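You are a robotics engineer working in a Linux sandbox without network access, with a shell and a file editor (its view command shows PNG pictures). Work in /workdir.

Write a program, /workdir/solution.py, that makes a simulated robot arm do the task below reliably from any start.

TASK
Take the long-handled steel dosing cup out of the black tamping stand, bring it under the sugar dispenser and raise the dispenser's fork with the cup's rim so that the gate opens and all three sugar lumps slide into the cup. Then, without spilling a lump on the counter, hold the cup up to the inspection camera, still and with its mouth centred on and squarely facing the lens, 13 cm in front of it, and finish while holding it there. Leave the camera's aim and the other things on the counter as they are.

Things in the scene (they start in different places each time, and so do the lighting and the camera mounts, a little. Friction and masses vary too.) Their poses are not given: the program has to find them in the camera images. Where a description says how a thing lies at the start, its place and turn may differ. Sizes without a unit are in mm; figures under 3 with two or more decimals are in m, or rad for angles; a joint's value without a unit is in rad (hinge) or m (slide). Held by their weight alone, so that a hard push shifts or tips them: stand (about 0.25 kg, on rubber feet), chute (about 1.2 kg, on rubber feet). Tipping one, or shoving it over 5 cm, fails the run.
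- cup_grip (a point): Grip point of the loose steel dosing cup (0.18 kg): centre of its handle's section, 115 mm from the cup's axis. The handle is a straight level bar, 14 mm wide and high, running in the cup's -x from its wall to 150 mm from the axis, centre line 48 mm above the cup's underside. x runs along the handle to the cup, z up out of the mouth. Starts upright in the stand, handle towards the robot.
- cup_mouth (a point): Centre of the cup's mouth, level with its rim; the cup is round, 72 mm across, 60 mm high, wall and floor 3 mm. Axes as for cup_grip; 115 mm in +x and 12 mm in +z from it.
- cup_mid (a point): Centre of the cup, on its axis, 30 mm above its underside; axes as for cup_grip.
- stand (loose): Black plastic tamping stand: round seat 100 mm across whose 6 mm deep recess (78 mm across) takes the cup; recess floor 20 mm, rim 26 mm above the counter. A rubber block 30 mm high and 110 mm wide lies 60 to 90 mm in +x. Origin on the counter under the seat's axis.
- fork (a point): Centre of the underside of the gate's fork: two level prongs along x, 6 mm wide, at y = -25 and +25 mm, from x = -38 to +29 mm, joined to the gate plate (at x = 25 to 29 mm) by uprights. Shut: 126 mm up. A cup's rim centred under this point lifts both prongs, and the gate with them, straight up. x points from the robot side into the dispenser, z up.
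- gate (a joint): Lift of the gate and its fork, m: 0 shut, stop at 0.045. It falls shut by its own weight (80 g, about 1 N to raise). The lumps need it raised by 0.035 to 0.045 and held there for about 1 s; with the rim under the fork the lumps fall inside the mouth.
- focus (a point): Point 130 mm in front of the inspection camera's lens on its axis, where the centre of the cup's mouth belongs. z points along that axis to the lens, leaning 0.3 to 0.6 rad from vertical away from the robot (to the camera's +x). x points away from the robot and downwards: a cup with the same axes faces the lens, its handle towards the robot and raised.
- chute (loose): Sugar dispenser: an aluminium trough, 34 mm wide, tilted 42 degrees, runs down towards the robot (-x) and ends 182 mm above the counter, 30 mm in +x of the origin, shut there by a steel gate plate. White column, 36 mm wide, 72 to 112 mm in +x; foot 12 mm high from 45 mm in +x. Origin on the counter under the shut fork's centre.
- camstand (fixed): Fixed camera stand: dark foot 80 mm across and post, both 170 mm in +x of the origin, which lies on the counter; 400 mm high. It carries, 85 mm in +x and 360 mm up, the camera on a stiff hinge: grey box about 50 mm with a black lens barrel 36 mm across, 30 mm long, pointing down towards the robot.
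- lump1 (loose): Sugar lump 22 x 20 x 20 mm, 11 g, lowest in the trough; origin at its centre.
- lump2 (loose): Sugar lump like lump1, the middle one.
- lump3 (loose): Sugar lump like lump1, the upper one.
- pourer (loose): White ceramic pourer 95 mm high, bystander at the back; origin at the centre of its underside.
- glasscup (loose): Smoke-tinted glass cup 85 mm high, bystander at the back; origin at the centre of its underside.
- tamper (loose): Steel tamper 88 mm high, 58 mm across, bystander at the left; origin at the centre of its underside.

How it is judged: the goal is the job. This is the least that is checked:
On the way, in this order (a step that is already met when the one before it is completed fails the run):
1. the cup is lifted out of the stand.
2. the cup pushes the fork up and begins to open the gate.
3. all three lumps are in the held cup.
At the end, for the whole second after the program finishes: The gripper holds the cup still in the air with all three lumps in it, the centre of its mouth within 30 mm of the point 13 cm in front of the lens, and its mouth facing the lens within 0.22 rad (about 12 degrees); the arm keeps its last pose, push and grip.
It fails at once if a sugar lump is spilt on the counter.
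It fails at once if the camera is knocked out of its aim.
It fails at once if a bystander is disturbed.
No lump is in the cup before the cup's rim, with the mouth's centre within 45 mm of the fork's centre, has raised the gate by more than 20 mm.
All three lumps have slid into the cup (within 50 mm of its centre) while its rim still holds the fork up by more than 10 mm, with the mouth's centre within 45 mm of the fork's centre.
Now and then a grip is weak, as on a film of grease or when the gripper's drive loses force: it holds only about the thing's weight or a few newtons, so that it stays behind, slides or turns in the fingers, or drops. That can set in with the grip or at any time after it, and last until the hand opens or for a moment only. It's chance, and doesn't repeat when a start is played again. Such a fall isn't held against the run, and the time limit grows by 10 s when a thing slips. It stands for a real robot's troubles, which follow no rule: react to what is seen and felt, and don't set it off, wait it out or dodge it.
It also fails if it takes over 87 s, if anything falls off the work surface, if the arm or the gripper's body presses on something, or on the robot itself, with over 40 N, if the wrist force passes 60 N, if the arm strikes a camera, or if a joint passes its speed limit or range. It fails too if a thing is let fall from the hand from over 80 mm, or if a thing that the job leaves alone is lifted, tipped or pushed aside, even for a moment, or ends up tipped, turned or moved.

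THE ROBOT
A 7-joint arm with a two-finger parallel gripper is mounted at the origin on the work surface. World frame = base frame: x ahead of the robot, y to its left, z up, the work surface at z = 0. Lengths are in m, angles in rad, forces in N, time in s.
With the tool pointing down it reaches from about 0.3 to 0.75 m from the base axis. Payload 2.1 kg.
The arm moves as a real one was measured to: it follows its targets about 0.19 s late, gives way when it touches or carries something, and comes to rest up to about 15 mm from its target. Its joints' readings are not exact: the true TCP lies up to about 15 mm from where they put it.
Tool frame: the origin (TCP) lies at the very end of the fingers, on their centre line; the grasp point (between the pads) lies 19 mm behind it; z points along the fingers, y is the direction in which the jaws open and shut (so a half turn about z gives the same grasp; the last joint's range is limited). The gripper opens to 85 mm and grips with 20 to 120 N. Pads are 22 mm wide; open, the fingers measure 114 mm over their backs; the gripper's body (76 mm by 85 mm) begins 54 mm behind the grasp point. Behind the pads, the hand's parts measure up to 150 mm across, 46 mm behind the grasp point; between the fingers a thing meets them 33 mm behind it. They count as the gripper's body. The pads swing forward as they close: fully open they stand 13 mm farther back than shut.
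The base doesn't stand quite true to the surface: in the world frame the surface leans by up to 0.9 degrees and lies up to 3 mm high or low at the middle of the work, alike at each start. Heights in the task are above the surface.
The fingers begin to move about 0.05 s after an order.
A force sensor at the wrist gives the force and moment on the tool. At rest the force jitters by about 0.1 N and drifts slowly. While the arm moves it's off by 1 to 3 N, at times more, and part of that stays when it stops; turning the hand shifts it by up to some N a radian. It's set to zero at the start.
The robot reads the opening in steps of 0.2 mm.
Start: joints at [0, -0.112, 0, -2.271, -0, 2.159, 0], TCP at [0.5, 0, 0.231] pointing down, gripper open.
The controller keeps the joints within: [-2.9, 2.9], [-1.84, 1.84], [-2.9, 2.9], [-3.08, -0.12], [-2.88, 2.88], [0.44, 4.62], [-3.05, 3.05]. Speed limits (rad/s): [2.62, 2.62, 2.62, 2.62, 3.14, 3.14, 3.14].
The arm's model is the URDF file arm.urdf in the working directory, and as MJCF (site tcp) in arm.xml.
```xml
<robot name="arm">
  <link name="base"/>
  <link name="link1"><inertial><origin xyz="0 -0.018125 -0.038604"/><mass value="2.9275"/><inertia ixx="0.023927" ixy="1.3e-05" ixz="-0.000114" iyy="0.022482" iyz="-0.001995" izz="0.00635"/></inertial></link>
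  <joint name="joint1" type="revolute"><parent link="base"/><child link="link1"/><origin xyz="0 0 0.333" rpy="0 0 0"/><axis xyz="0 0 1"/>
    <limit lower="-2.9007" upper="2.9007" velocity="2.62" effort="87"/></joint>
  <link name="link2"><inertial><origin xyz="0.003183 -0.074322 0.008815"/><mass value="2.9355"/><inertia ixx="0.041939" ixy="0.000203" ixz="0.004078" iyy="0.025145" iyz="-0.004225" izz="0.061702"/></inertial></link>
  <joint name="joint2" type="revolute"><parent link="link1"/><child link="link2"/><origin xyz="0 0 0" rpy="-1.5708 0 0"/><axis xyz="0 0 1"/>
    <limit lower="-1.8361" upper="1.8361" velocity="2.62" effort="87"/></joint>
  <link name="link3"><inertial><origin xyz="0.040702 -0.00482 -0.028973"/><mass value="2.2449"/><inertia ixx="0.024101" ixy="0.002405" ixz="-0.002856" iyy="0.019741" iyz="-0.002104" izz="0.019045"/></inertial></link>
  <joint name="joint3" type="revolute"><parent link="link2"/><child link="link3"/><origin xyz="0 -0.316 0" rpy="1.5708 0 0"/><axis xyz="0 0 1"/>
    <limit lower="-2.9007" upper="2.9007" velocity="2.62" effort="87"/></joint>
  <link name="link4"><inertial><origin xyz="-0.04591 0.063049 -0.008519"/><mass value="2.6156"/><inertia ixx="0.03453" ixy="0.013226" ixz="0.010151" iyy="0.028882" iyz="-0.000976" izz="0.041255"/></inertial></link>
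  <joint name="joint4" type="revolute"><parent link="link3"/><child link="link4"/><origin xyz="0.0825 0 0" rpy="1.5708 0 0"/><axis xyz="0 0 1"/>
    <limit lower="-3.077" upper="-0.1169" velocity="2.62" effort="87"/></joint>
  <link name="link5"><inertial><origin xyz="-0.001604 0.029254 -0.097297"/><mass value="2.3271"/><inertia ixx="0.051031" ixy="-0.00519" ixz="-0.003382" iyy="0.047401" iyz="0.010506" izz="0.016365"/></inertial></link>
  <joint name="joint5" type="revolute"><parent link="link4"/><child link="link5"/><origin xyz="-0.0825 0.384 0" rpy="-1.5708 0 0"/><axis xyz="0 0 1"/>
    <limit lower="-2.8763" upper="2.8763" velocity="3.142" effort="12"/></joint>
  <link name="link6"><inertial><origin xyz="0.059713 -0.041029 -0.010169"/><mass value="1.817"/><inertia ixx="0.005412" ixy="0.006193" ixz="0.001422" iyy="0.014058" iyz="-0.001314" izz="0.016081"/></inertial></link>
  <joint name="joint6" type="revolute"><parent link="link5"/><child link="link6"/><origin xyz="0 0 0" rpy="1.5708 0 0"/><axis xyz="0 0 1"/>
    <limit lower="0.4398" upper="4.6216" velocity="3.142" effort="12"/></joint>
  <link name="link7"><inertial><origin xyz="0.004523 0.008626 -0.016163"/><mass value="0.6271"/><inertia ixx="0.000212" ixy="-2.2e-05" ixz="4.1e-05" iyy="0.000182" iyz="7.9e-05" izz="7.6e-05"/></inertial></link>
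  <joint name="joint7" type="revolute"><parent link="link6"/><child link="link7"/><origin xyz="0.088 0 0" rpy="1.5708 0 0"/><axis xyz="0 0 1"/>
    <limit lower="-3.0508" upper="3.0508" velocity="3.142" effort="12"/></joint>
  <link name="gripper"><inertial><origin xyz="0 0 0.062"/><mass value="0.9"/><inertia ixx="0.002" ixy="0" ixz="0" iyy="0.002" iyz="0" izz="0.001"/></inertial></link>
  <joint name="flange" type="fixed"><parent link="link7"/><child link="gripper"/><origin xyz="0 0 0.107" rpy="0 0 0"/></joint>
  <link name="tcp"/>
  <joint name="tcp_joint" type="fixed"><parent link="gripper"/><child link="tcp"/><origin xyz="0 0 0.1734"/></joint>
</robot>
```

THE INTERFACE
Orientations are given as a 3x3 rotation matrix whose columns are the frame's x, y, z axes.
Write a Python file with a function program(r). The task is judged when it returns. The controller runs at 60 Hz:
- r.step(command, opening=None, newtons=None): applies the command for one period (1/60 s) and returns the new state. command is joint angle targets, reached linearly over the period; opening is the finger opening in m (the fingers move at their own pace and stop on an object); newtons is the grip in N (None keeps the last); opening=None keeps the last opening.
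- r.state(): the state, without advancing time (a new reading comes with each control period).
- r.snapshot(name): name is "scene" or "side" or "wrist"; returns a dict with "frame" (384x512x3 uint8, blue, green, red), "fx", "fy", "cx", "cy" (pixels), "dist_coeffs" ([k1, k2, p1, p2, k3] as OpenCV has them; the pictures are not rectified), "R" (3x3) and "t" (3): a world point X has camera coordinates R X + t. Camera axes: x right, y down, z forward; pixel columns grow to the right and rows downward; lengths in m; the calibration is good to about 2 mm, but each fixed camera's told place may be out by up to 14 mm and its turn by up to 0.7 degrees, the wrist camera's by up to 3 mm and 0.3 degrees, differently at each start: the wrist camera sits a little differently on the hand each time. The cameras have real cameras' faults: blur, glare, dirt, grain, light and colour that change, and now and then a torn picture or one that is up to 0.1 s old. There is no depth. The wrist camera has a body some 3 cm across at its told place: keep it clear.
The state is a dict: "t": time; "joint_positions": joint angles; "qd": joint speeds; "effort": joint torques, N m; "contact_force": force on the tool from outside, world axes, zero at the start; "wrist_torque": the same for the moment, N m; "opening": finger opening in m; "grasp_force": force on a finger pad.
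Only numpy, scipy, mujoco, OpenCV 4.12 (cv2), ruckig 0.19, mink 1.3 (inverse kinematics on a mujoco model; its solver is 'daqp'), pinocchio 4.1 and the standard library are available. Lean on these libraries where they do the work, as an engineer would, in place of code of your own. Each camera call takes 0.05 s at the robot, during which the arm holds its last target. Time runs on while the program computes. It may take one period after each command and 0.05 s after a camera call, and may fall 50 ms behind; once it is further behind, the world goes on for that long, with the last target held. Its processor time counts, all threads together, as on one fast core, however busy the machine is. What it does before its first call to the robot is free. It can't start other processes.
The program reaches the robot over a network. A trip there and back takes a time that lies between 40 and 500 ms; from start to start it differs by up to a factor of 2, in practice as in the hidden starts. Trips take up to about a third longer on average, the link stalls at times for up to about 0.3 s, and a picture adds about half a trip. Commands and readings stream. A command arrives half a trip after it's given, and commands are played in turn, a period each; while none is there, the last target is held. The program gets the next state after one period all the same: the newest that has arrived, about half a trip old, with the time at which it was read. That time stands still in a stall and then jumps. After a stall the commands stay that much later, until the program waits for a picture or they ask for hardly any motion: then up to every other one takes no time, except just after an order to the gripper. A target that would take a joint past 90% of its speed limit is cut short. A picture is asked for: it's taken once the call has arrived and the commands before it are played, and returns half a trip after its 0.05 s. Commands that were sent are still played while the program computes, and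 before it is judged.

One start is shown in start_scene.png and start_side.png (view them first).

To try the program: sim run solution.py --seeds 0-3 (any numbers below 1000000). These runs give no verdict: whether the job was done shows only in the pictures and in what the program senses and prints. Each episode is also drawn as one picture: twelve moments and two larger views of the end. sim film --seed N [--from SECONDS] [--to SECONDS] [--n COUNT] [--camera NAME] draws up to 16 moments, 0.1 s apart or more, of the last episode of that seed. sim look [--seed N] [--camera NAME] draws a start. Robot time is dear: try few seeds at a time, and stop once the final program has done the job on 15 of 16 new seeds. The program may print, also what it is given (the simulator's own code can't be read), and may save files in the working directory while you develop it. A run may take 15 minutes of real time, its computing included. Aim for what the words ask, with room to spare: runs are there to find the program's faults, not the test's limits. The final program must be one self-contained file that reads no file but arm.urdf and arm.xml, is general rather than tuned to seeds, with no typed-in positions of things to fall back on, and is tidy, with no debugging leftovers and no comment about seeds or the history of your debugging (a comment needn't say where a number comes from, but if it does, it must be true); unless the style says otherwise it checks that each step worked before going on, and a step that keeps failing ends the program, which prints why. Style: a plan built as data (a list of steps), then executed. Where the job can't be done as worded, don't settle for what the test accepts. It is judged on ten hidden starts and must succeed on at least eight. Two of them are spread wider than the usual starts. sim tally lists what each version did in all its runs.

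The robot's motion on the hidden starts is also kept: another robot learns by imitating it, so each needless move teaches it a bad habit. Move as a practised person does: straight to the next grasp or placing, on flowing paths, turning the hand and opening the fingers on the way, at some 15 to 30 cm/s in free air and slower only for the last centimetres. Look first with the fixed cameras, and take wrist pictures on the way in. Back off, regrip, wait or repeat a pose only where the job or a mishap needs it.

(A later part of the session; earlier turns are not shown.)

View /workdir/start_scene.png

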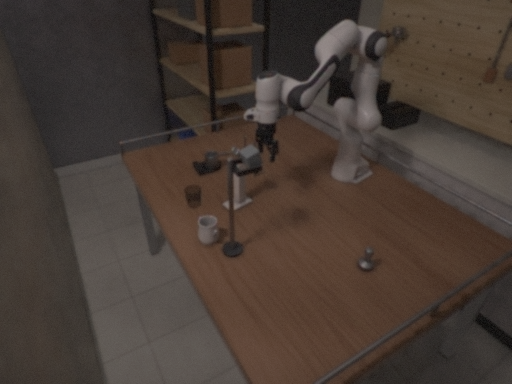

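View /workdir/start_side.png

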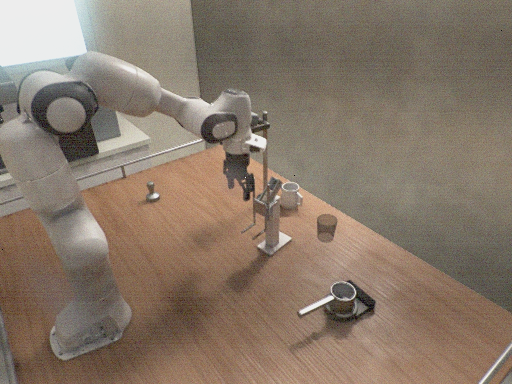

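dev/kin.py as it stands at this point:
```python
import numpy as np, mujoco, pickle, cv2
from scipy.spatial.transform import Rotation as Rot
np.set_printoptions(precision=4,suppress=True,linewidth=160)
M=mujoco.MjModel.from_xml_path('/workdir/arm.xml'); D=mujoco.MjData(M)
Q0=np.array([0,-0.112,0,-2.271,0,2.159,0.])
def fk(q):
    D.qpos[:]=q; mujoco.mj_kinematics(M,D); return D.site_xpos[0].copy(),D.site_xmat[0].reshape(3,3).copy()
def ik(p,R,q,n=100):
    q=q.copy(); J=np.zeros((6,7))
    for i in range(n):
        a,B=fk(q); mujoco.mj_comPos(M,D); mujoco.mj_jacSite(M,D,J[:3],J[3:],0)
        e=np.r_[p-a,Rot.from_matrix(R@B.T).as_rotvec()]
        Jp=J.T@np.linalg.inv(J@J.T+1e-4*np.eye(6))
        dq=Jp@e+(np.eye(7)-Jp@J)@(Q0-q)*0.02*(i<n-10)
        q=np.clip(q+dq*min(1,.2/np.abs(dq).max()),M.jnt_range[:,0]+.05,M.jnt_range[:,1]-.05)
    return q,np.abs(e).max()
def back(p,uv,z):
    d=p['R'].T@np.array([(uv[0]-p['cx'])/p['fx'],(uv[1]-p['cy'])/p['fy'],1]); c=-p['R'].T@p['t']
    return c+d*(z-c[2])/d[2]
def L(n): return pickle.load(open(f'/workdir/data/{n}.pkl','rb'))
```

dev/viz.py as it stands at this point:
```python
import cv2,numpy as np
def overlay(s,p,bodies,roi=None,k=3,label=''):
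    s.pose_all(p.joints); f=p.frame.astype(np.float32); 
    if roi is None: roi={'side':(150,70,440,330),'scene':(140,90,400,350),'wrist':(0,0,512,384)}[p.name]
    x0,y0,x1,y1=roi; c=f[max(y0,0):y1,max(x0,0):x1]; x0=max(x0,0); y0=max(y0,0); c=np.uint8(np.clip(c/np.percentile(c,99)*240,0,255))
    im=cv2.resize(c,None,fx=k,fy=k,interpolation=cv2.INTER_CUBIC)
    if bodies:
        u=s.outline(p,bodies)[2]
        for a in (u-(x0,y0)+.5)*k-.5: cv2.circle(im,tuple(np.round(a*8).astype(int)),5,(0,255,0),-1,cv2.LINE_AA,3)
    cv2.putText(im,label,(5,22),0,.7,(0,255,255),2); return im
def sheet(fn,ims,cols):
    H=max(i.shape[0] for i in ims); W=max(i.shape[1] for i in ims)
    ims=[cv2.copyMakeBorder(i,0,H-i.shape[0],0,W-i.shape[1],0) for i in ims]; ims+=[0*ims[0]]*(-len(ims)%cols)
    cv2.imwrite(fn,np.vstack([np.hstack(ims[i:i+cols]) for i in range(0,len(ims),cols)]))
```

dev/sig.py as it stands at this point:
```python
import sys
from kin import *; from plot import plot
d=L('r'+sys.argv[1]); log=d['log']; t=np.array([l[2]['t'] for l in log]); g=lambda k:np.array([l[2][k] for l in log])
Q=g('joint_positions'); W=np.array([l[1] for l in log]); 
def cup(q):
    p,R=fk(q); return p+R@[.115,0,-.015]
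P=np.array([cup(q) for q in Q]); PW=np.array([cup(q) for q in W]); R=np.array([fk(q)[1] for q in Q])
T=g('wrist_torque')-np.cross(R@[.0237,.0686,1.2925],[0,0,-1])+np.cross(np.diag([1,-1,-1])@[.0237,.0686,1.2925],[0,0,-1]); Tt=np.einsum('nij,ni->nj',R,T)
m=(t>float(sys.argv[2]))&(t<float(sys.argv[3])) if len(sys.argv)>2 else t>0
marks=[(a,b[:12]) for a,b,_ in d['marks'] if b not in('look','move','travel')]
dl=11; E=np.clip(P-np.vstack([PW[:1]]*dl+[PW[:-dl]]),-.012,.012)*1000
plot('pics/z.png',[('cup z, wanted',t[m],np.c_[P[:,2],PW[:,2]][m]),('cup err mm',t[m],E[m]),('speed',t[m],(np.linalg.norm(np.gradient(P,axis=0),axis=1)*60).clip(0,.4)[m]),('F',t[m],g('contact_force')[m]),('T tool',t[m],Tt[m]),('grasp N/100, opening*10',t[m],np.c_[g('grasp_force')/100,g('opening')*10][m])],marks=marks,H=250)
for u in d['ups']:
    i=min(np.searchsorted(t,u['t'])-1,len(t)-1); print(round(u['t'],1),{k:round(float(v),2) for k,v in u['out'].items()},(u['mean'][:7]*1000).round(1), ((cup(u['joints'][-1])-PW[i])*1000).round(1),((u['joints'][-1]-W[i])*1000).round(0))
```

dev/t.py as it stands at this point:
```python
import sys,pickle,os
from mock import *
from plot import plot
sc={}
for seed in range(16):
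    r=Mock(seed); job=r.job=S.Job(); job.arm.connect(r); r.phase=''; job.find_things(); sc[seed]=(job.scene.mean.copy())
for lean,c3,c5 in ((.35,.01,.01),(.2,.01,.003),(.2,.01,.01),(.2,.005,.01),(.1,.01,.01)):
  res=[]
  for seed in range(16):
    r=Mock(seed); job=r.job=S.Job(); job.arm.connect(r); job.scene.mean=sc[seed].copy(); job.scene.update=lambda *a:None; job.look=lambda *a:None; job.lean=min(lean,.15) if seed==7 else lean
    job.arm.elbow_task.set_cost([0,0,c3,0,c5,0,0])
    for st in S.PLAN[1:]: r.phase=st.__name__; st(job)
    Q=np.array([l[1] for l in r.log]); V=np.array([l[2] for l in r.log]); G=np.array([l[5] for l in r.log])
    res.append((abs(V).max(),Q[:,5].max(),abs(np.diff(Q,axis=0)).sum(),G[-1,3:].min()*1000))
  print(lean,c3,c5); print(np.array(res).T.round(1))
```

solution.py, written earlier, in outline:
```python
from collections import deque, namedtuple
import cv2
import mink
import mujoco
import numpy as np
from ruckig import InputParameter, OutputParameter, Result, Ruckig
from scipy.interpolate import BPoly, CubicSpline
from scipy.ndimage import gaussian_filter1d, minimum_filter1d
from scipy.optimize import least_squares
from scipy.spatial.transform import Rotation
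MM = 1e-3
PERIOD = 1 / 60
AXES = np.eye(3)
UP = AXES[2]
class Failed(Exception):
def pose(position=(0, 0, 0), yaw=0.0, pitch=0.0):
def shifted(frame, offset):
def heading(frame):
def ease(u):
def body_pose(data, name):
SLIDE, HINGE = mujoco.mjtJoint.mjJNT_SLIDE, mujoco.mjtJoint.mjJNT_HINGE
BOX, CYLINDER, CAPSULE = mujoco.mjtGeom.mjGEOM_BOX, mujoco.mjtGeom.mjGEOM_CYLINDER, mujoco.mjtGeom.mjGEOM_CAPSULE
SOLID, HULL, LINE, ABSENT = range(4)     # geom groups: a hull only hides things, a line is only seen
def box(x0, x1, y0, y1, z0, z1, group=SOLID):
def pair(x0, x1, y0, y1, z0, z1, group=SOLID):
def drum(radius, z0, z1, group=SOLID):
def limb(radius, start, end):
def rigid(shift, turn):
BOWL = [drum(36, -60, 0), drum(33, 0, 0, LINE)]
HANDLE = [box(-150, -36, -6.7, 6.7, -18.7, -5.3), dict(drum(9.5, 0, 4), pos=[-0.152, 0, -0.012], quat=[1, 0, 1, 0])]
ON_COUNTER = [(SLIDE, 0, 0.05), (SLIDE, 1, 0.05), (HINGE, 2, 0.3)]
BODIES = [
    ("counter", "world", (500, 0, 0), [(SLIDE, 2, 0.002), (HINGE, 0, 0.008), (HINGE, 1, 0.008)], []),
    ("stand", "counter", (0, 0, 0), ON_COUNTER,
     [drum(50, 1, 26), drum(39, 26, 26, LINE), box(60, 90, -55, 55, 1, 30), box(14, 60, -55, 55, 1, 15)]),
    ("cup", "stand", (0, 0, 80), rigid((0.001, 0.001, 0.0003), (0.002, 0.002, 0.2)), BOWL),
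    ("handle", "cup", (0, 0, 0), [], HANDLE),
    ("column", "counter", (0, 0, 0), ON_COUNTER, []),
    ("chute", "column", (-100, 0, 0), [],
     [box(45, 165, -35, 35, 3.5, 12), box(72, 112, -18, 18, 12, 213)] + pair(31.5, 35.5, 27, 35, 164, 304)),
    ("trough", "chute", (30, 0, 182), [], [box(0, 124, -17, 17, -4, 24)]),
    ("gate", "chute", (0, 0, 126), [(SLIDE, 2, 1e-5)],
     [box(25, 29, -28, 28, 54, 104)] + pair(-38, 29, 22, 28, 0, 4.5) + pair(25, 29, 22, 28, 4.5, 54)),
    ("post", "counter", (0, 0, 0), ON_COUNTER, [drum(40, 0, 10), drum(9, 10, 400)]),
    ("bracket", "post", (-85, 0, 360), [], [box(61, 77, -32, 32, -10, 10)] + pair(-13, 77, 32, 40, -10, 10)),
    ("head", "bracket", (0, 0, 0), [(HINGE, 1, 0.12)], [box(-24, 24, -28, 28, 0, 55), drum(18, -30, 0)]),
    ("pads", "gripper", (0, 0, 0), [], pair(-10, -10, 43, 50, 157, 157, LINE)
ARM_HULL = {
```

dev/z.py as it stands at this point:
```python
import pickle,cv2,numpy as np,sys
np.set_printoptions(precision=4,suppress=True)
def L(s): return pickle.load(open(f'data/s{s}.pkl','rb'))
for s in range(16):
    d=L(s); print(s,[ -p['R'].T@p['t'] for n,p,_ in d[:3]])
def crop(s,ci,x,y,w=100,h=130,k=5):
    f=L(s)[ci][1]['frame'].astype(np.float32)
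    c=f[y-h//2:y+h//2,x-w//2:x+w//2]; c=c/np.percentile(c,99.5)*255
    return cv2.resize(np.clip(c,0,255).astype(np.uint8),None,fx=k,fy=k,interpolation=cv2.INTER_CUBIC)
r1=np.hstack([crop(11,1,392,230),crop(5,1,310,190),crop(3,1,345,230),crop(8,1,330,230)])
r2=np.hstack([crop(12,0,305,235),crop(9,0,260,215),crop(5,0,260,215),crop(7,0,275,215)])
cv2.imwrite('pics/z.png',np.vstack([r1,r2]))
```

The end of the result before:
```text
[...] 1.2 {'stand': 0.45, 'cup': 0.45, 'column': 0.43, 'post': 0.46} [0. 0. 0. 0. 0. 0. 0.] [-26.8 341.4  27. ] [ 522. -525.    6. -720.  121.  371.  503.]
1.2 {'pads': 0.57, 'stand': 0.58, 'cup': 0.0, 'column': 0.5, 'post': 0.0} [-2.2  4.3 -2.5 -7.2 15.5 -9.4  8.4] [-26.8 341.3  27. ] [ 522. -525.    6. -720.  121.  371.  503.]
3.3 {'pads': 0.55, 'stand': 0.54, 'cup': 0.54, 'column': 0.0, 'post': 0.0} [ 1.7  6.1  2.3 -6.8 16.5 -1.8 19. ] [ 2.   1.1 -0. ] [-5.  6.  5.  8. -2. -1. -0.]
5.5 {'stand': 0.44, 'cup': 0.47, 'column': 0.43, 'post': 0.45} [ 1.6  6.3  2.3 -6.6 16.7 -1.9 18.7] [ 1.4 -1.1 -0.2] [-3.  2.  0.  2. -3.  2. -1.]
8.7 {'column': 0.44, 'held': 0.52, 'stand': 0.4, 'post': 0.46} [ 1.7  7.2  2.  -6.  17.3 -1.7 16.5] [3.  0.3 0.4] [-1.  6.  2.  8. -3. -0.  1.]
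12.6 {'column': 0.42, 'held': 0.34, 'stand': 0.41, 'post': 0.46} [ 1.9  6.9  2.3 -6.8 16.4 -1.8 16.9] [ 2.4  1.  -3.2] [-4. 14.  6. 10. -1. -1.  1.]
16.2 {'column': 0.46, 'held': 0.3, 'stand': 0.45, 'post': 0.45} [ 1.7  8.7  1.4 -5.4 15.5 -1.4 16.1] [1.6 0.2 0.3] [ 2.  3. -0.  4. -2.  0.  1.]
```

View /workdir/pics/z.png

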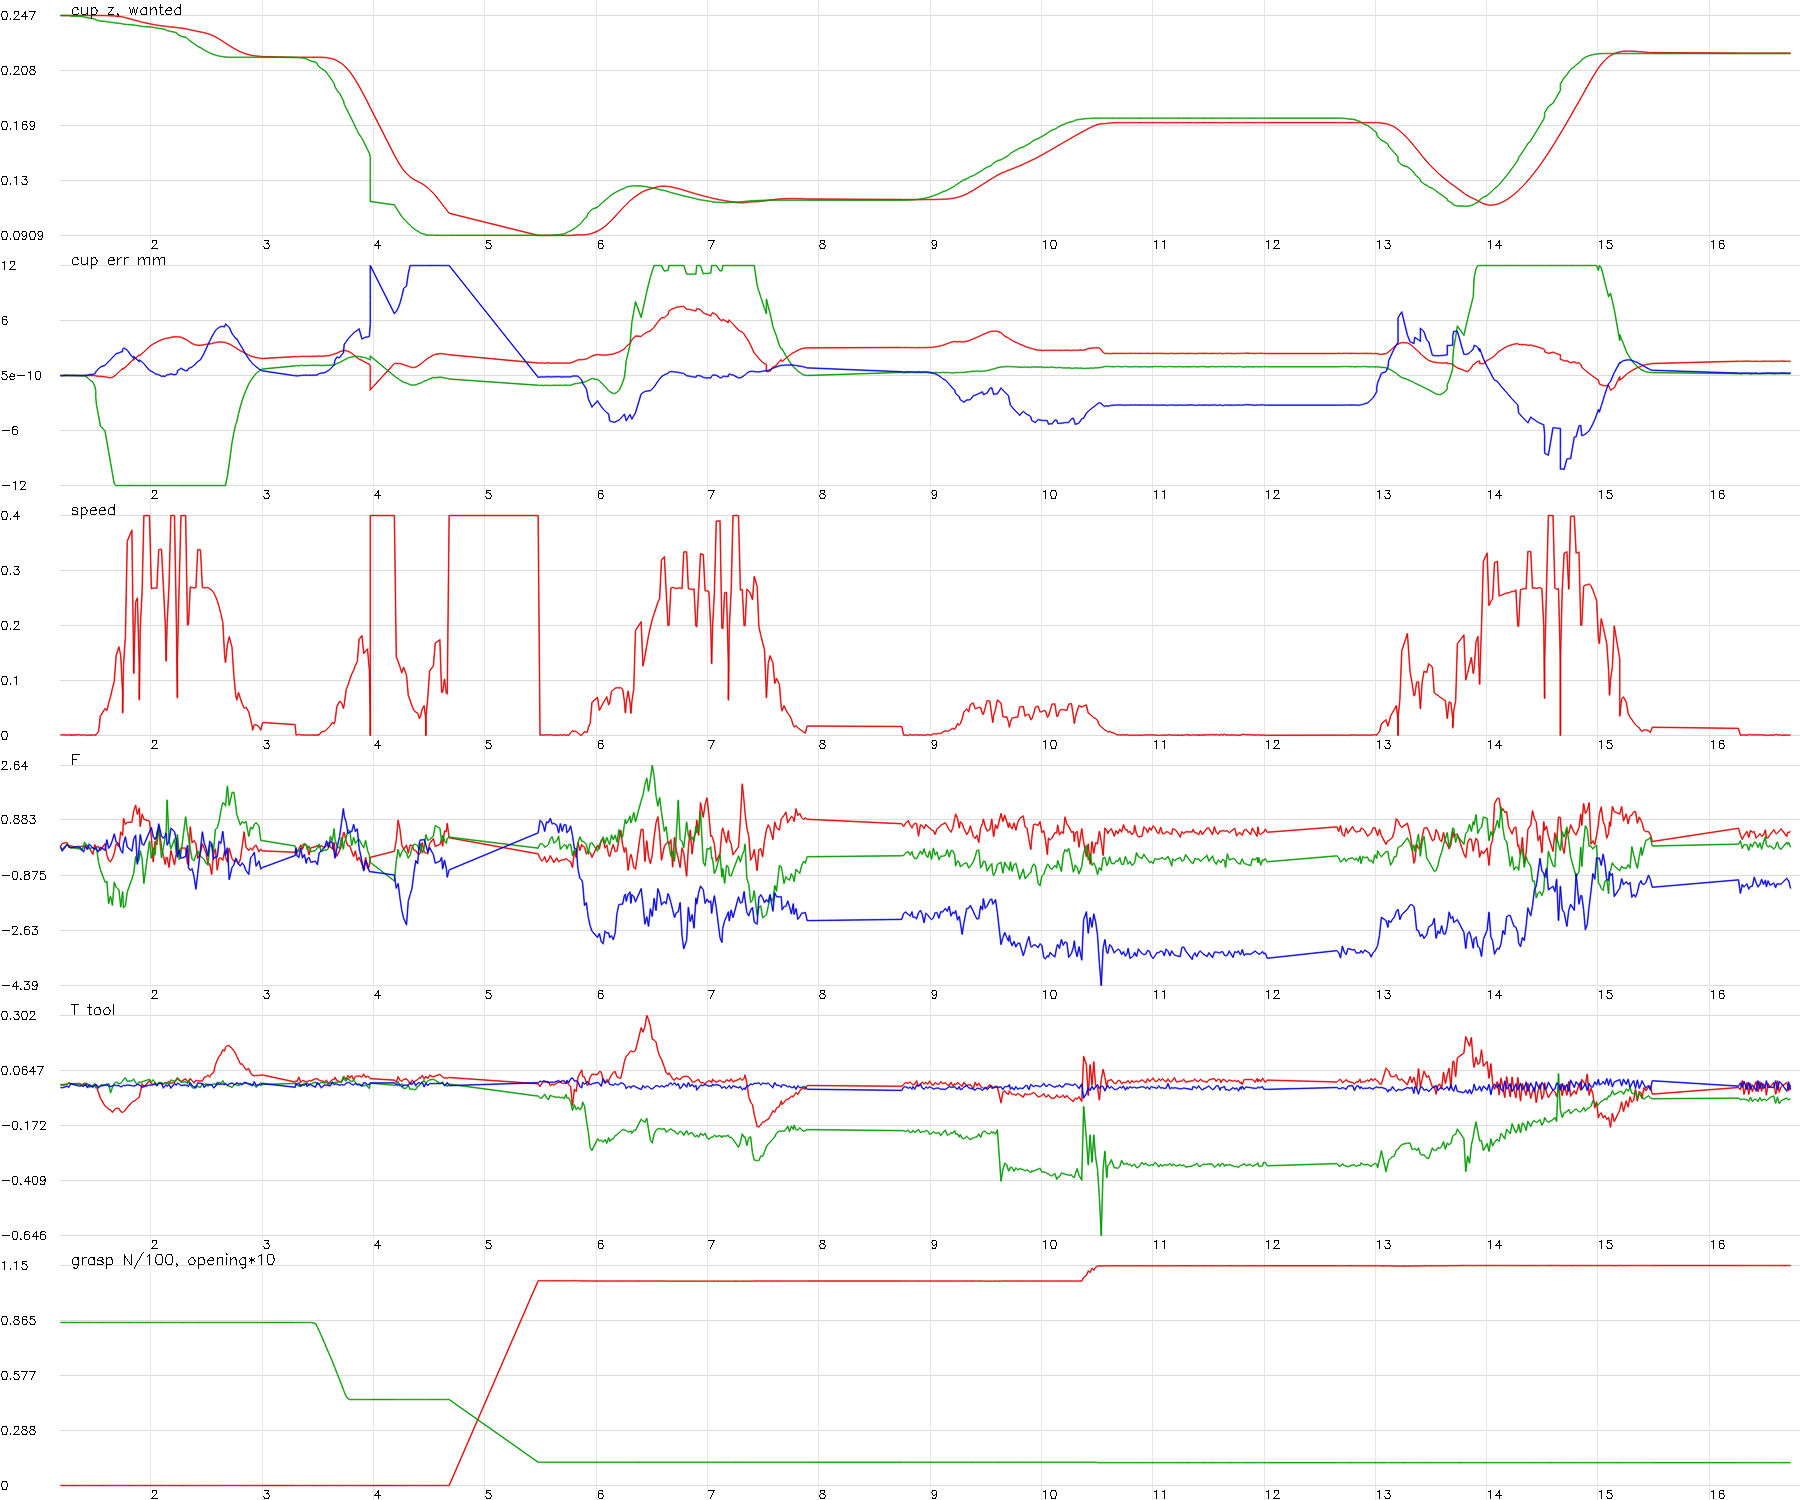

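```bash
cd /workdir; export OMP_NUM_THREADS=1 OPENBLAS_NUM_THREADS=1; cat > dev/fits.py <<'E'
import sys; sys.path.insert(0,'/workdir')
import solution as S
from kin import *
from viz import sheet
def restore(s,u,after=True):
    s.mean,s.cov,s.model.body_pos[:],s.model.body_quat[:],s.model.geom_group[:],s.holding=[np.copy(x) for x in u['before']]; s.holding=bool(s.holding)
    if after: s.mean=u['mean'].copy(); s.cov=u['cov'].copy()
def tile(s,p,things,centre,label,half=55,out=480,plain=False):
    s.arrange(p.joints); c=s.project(p,s.frame(centre)[None,:3,3]+(0,0,.03))[0] if p.name!='wrist' else np.array([235,220]); 
    if p.name=='wrist': half=190 if not s.holding else 90
    k=out/2/half; A=np.float32([[k,0,out/2-k*c[0]],[0,k,out/2-k*c[1]]]); im=cv2.warpAffine(p.frame,A,(out,out),flags=cv2.INTER_CUBIC).astype(np.float32)
    im=np.uint8(np.clip(im/np.percentile(im,99)*240,0,255))
    if not plain:
      for a in s.outline(p,sum([q for t in things for q in S.PIECES[t]],())).pixels[::1 if p.name=='wrist' else 2]@A[:,:2].T+A[:,2]: cv2.circle(im,tuple(np.round(a*8).astype(int)),7,(0,255,0),-1,cv2.LINE_AA,3)
    cv2.putText(im,label,(5,20),0,.6,(0,255,255),2); return im
if __name__=='__main__':
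  ims=[]
  for seed in sys.argv[1].split(','):
    d=L('r'+seed); s=S.Scene()
    for u in d['ups'][int(sys.argv[2]) if len(sys.argv)>2 else 2:]:
        restore(s,u)
        print(seed,round(u['t'],1),'grip',s.mean[s.freedoms('grip')].round(4),'gate',s.mean[s.freedoms('gate')],'tilt',s.mean[s.freedoms('head')]+.45,'mount',s.mean[s.freedoms('wrist')].round(4))
        for i,q in zip(u['idx'],u['joints']):
            n,shot,_=d['pics'][i]; ims.append(tile(s,S.Picture(n,shot,q),u['things'],'held' if s.holding else 'cup',f"{seed} {n} {u['t']:.1f}"))
  sheet('pics/z.png',ims,4)
E
python dev/fits.py 4;cp pics/z.png pics/z2.png; python dev/fits.py 5
```

View /workdir/pics/z2.png

View /workdir/pics/z.png

```text
4 3.3 grip [0. 0. 0. 0. 0. 0.] gate [0.] tilt [0.3915] mount [-0.0003  0.0017 -0.002   0.0004  0.0004  0.0006]
4 5.5 grip [0. 0. 0. 0. 0. 0.] gate [0.] tilt [0.3886] mount [-0.0003  0.0017 -0.002   0.0006  0.0005  0.0006]
4 8.7 grip [-0.0007 -0.0001  0.0018  0.0004  0.0112  0.002 ] gate [0.] tilt [0.3861] mount [-0.0002  0.0016 -0.002   0.0002 -0.0003  0.0012]
4 12.6 grip [-0.0006 -0.0001  0.0014  0.0004  0.015   0.0022] gate [0.0345] tilt [0.3838] mount [-0.0002  0.0016 -0.002  -0.0001 -0.0004  0.0013]
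4 16.2 grip [-0.0007 -0.0001  0.0013  0.0009  0.0182  0.0019] gate [0.] tilt [0.3806] mount [-0.0002  0.0016 -0.002   0.0001 -0.0004  0.0012]
5 3.7 grip [0. 0. 0. 0. 0. 0.] gate [0.] tilt [0.2953] mount [-0.0008  0.003  -0.0009 -0.0012 -0.      0.0001]
5 5.7 grip [0. 0. 0. 0. 0. 0.] gate [-0.] tilt [0.2856] mount [-0.0009  0.003  -0.0009 -0.0011  0.      0.0001]
5 10.0 grip [-0.0006 -0.0001 -0.0007  0.0005  0.0323  0.0004] gate [-0.] tilt [0.2841] mount [-0.0008  0.0029 -0.0009 -0.0021 -0.0002  0.0003]
5 14.1 grip [-0.0006 -0.0001 -0.001   0.0006  0.0362  0.0007] gate [0.0338] tilt [0.2826] mount [-0.0008  0.0029 -0.0009 -0.0022 -0.0002  0.0004]
5 17.7 grip [-0.0008 -0.0001 -0.0005  0.0007  0.0378  0.0001] gate [-0.] tilt [0.2825] mount [-0.0008  0.0029 -0.0009 -0.002  -0.0002  0.0002]
```

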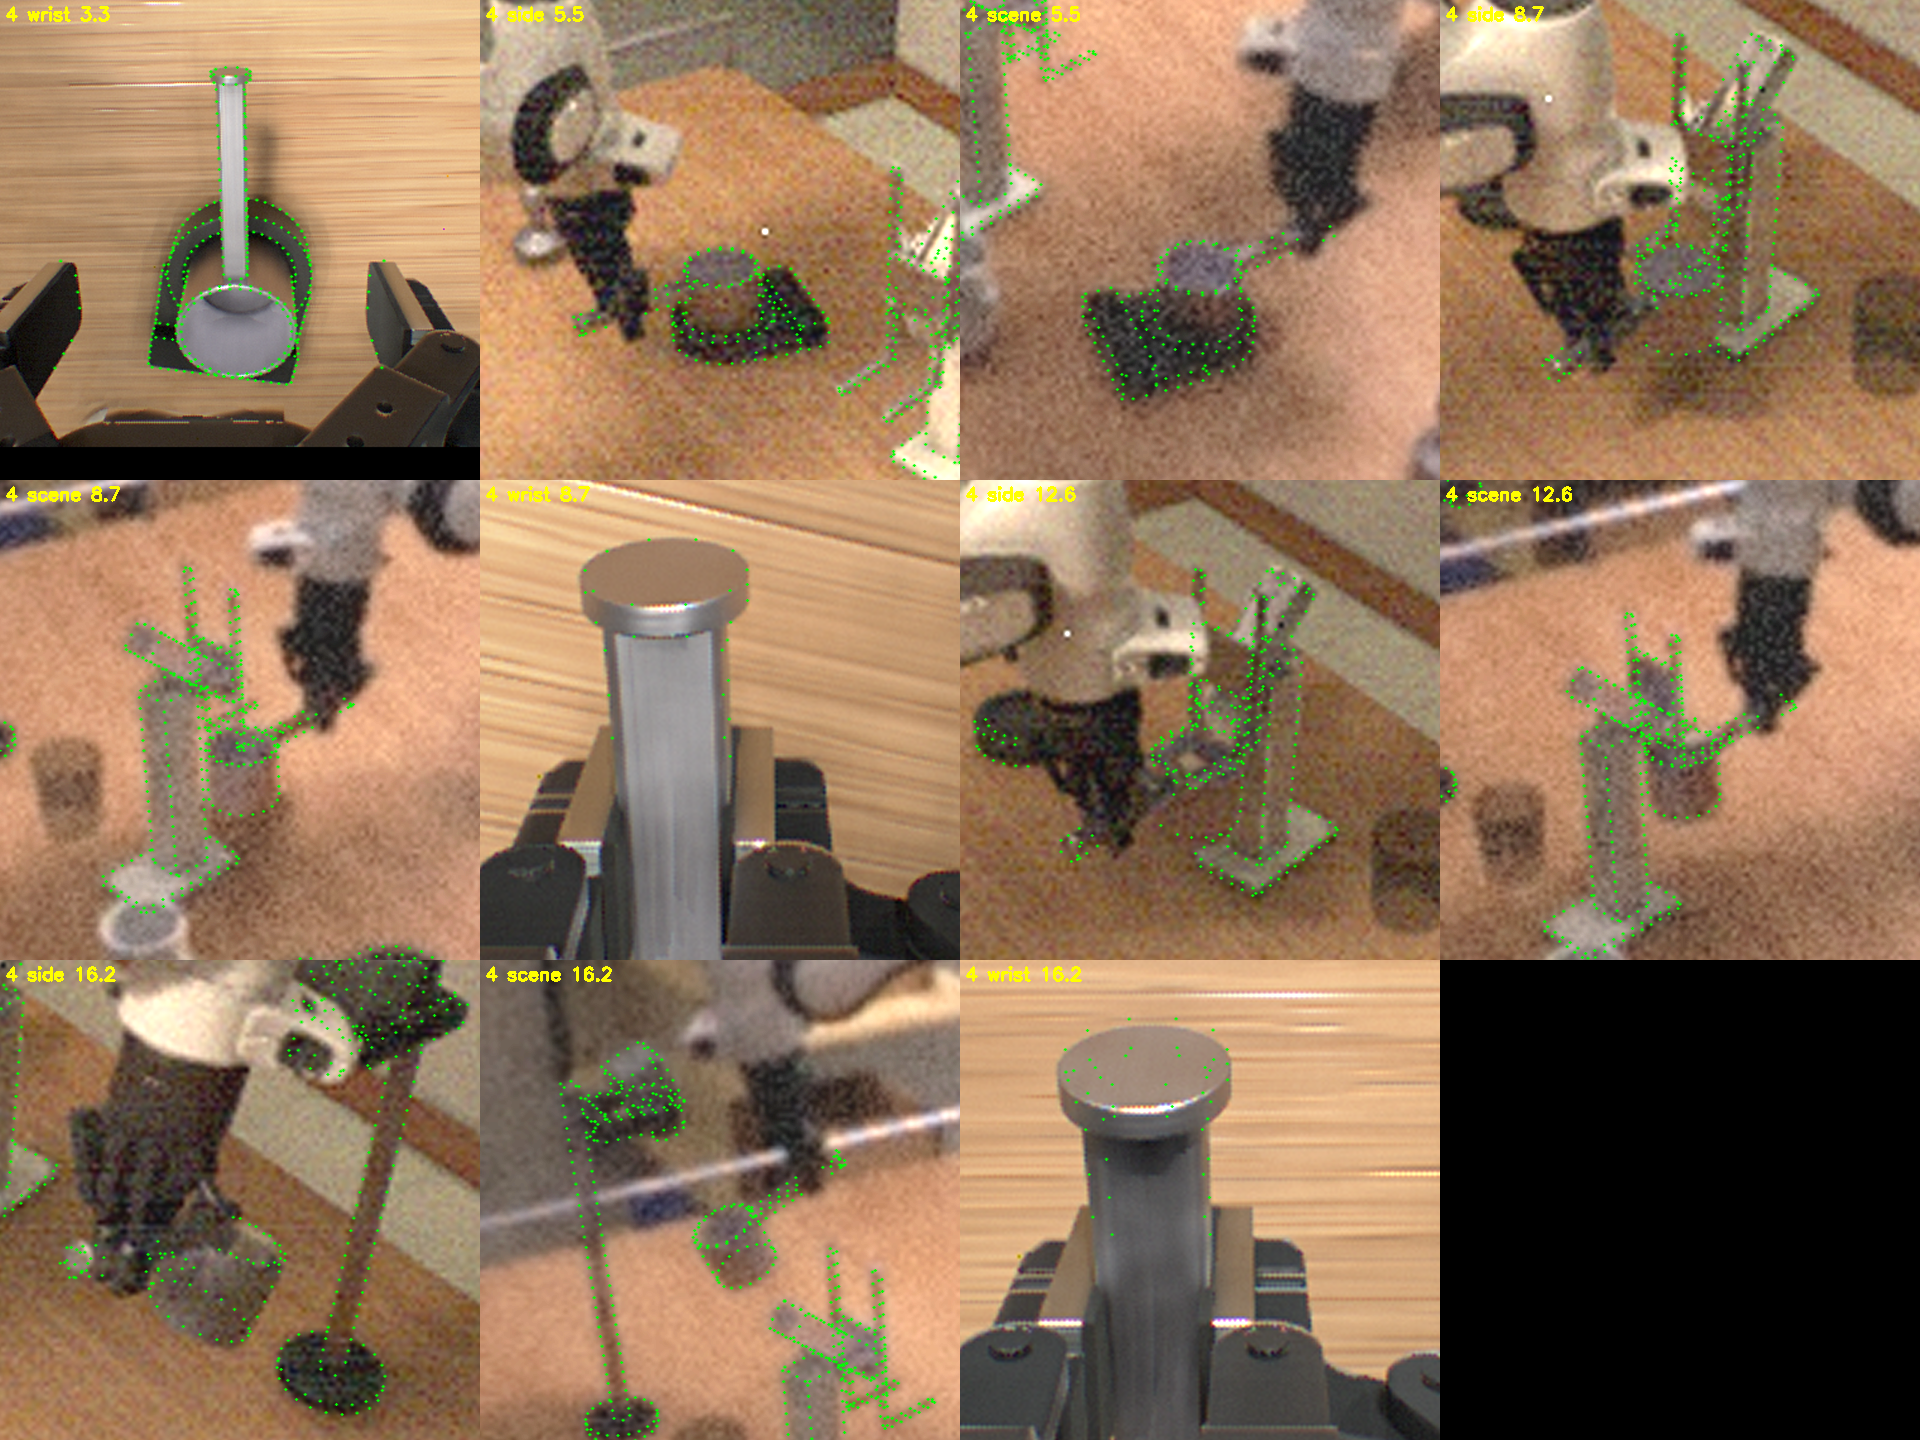

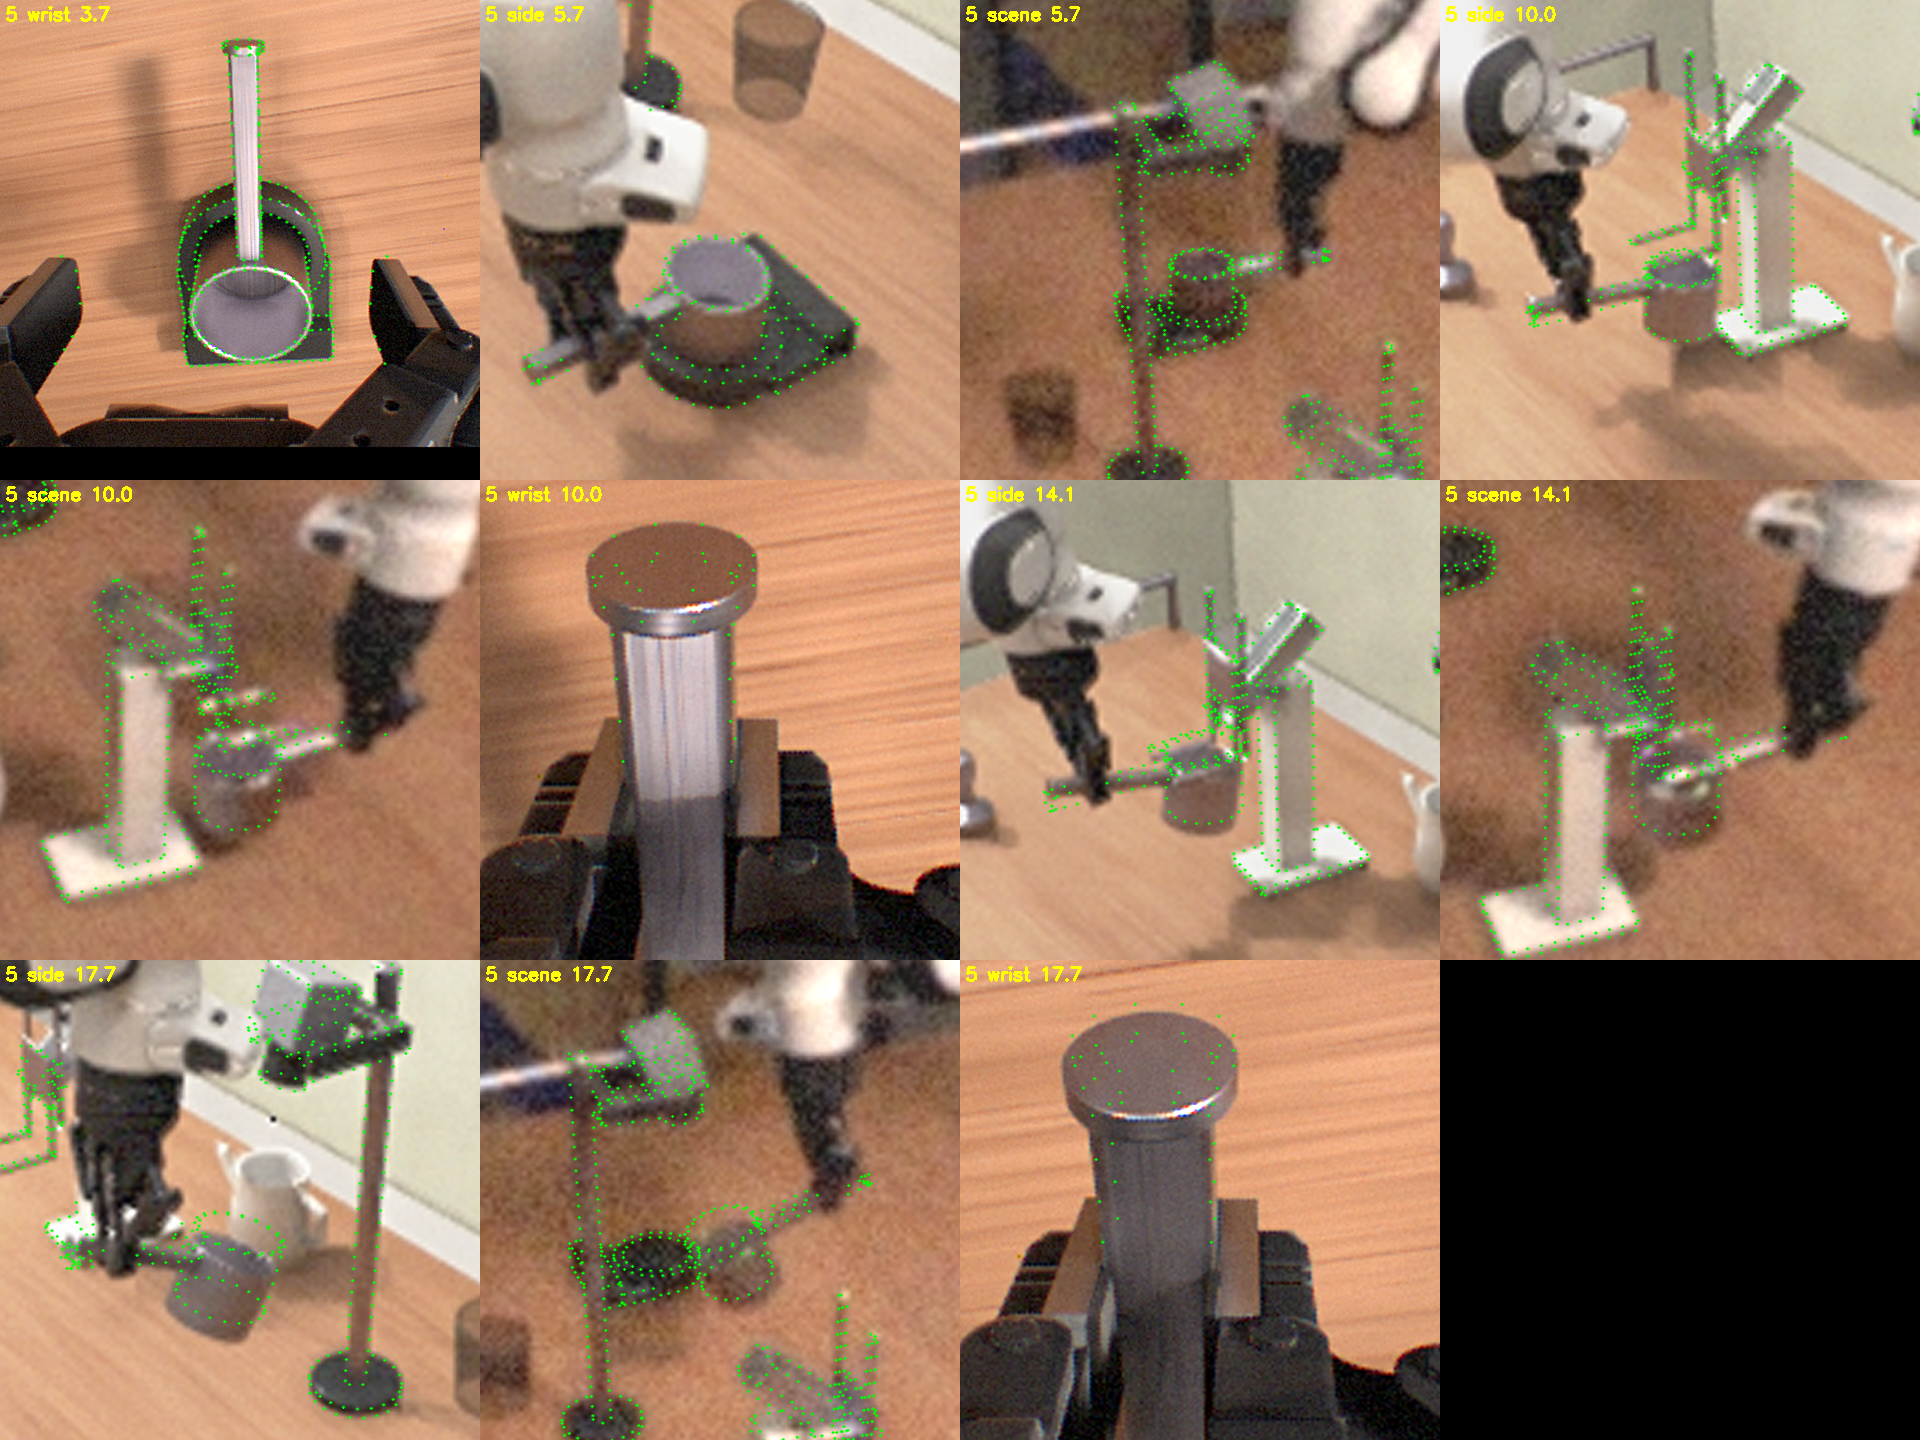

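```bash
cd /workdir; export OMP_NUM_THREADS=1 OPENBLAS_NUM_THREADS=1; python dev/sig.py 5 5 19 >/dev/null; cat > dev/t.py <<'E'
from kin import *
import sys
d=L('r4')
for l in d['log']:
    s=l[2]
    if 10.25<s['t']<10.65: print(round(s['t'],3),s['wrist_torque'],s['contact_force'],round(s['grasp_force'],2),s['opening'])
E
python dev/t.py; sim film --seed 5 --from 5.5 --to 14.5 --n 16 --camera wrist
```

View /workdir/pics/z.png

```text
10.267 [-0.2146  0.5878 -0.0176] [ 0.5063 -0.4242 -3.3595] 107.17 0.012127
10.283 [-0.223   0.5963 -0.0177] [ 0.5285 -0.7627 -3.1673] 107.17 0.012127
10.292 [-0.2132  0.5986 -0.0214] [ 0.2096 -0.6845 -2.9677] 107.17 0.012127
10.3 [-0.2043  0.5858 -0.0202] [ 0.4872 -0.5461 -3.2425] 107.17 0.012127
10.317 [-0.203   0.5626 -0.0122] [ 0.5291 -0.6175 -3.4658] 107.17 0.012127
10.333 [-0.2037  0.5925 -0.0007] [ 0.0326 -0.8222 -3.1535] 107.16 0.012127
10.358 [-0.224   0.6074 -0.0236] [ 0.6183 -0.5906 -3.5715] 107.17 0.012127
10.375 [0.0346 0.3521 0.0733] [ 0.1891 -0.1528 -2.2909] 109.06 0.012127
10.4 [-0.0335  0.4771  0.046 ] [-0.2753  0.0853 -2.0392] 110.03 0.012127
10.417 [-0.1847  0.5515 -0.0009] [ 0.1319 -0.3754 -2.7121] 112.4 0.012127
10.433 [-0.0278  0.4632  0.0326] [-0.507  -0.1861 -2.2224] 111.7 0.012127
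10.45 [-0.1375  0.5535 -0.0008] [ 0.2058 -0.5475 -2.5214] 113.84 0.012127
10.467 [-0.0148  0.4667  0.0316] [-0.1608 -0.4753 -2.1057] 112.94 0.012127
10.483 [-0.1361  0.5317  0.0005] [ 0.1699 -0.5953 -2.3588] 114.42 0.012127
10.5 [-0.1547  0.5806 -0.0097] [ 0.1383 -0.8397 -2.774 ] 114.96 0.011946
10.517 [-0.2405  0.6815 -0.005 ] [ 0.5338 -0.6242 -3.6862] 115.13 0.011946
10.533 [-0.1998  0.8632 -0.0013] [ 0.204  -0.713  -4.3895] 115.06 0.011946
10.55 [-0.0828  0.5973  0.0116] [-0.2335 -0.3077 -3.192 ] 115.08 0.011946
10.567 [-0.0976  0.5141  0.0253] [ 0.6376 -0.2973 -2.9241] 115.07 0.011946
10.583 [-0.1652  0.6127 -0.0006] [ 0.5609 -0.5552 -3.323 ] 115.14 0.011946
10.592 [-0.1246  0.5709  0.0004] [ 0.4657 -0.5183 -3.3665] 115.17 0.011946
10.608 [-0.1217  0.5623  0.0103] [ 0.5706 -0.282  -3.0886] 115.17 0.011946
10.625 [-0.1135  0.5474  0.0037] [ 0.6173 -0.4832 -3.1345] 115.15 0.011946
picture: /workdir/pics/part_0_5.png
```

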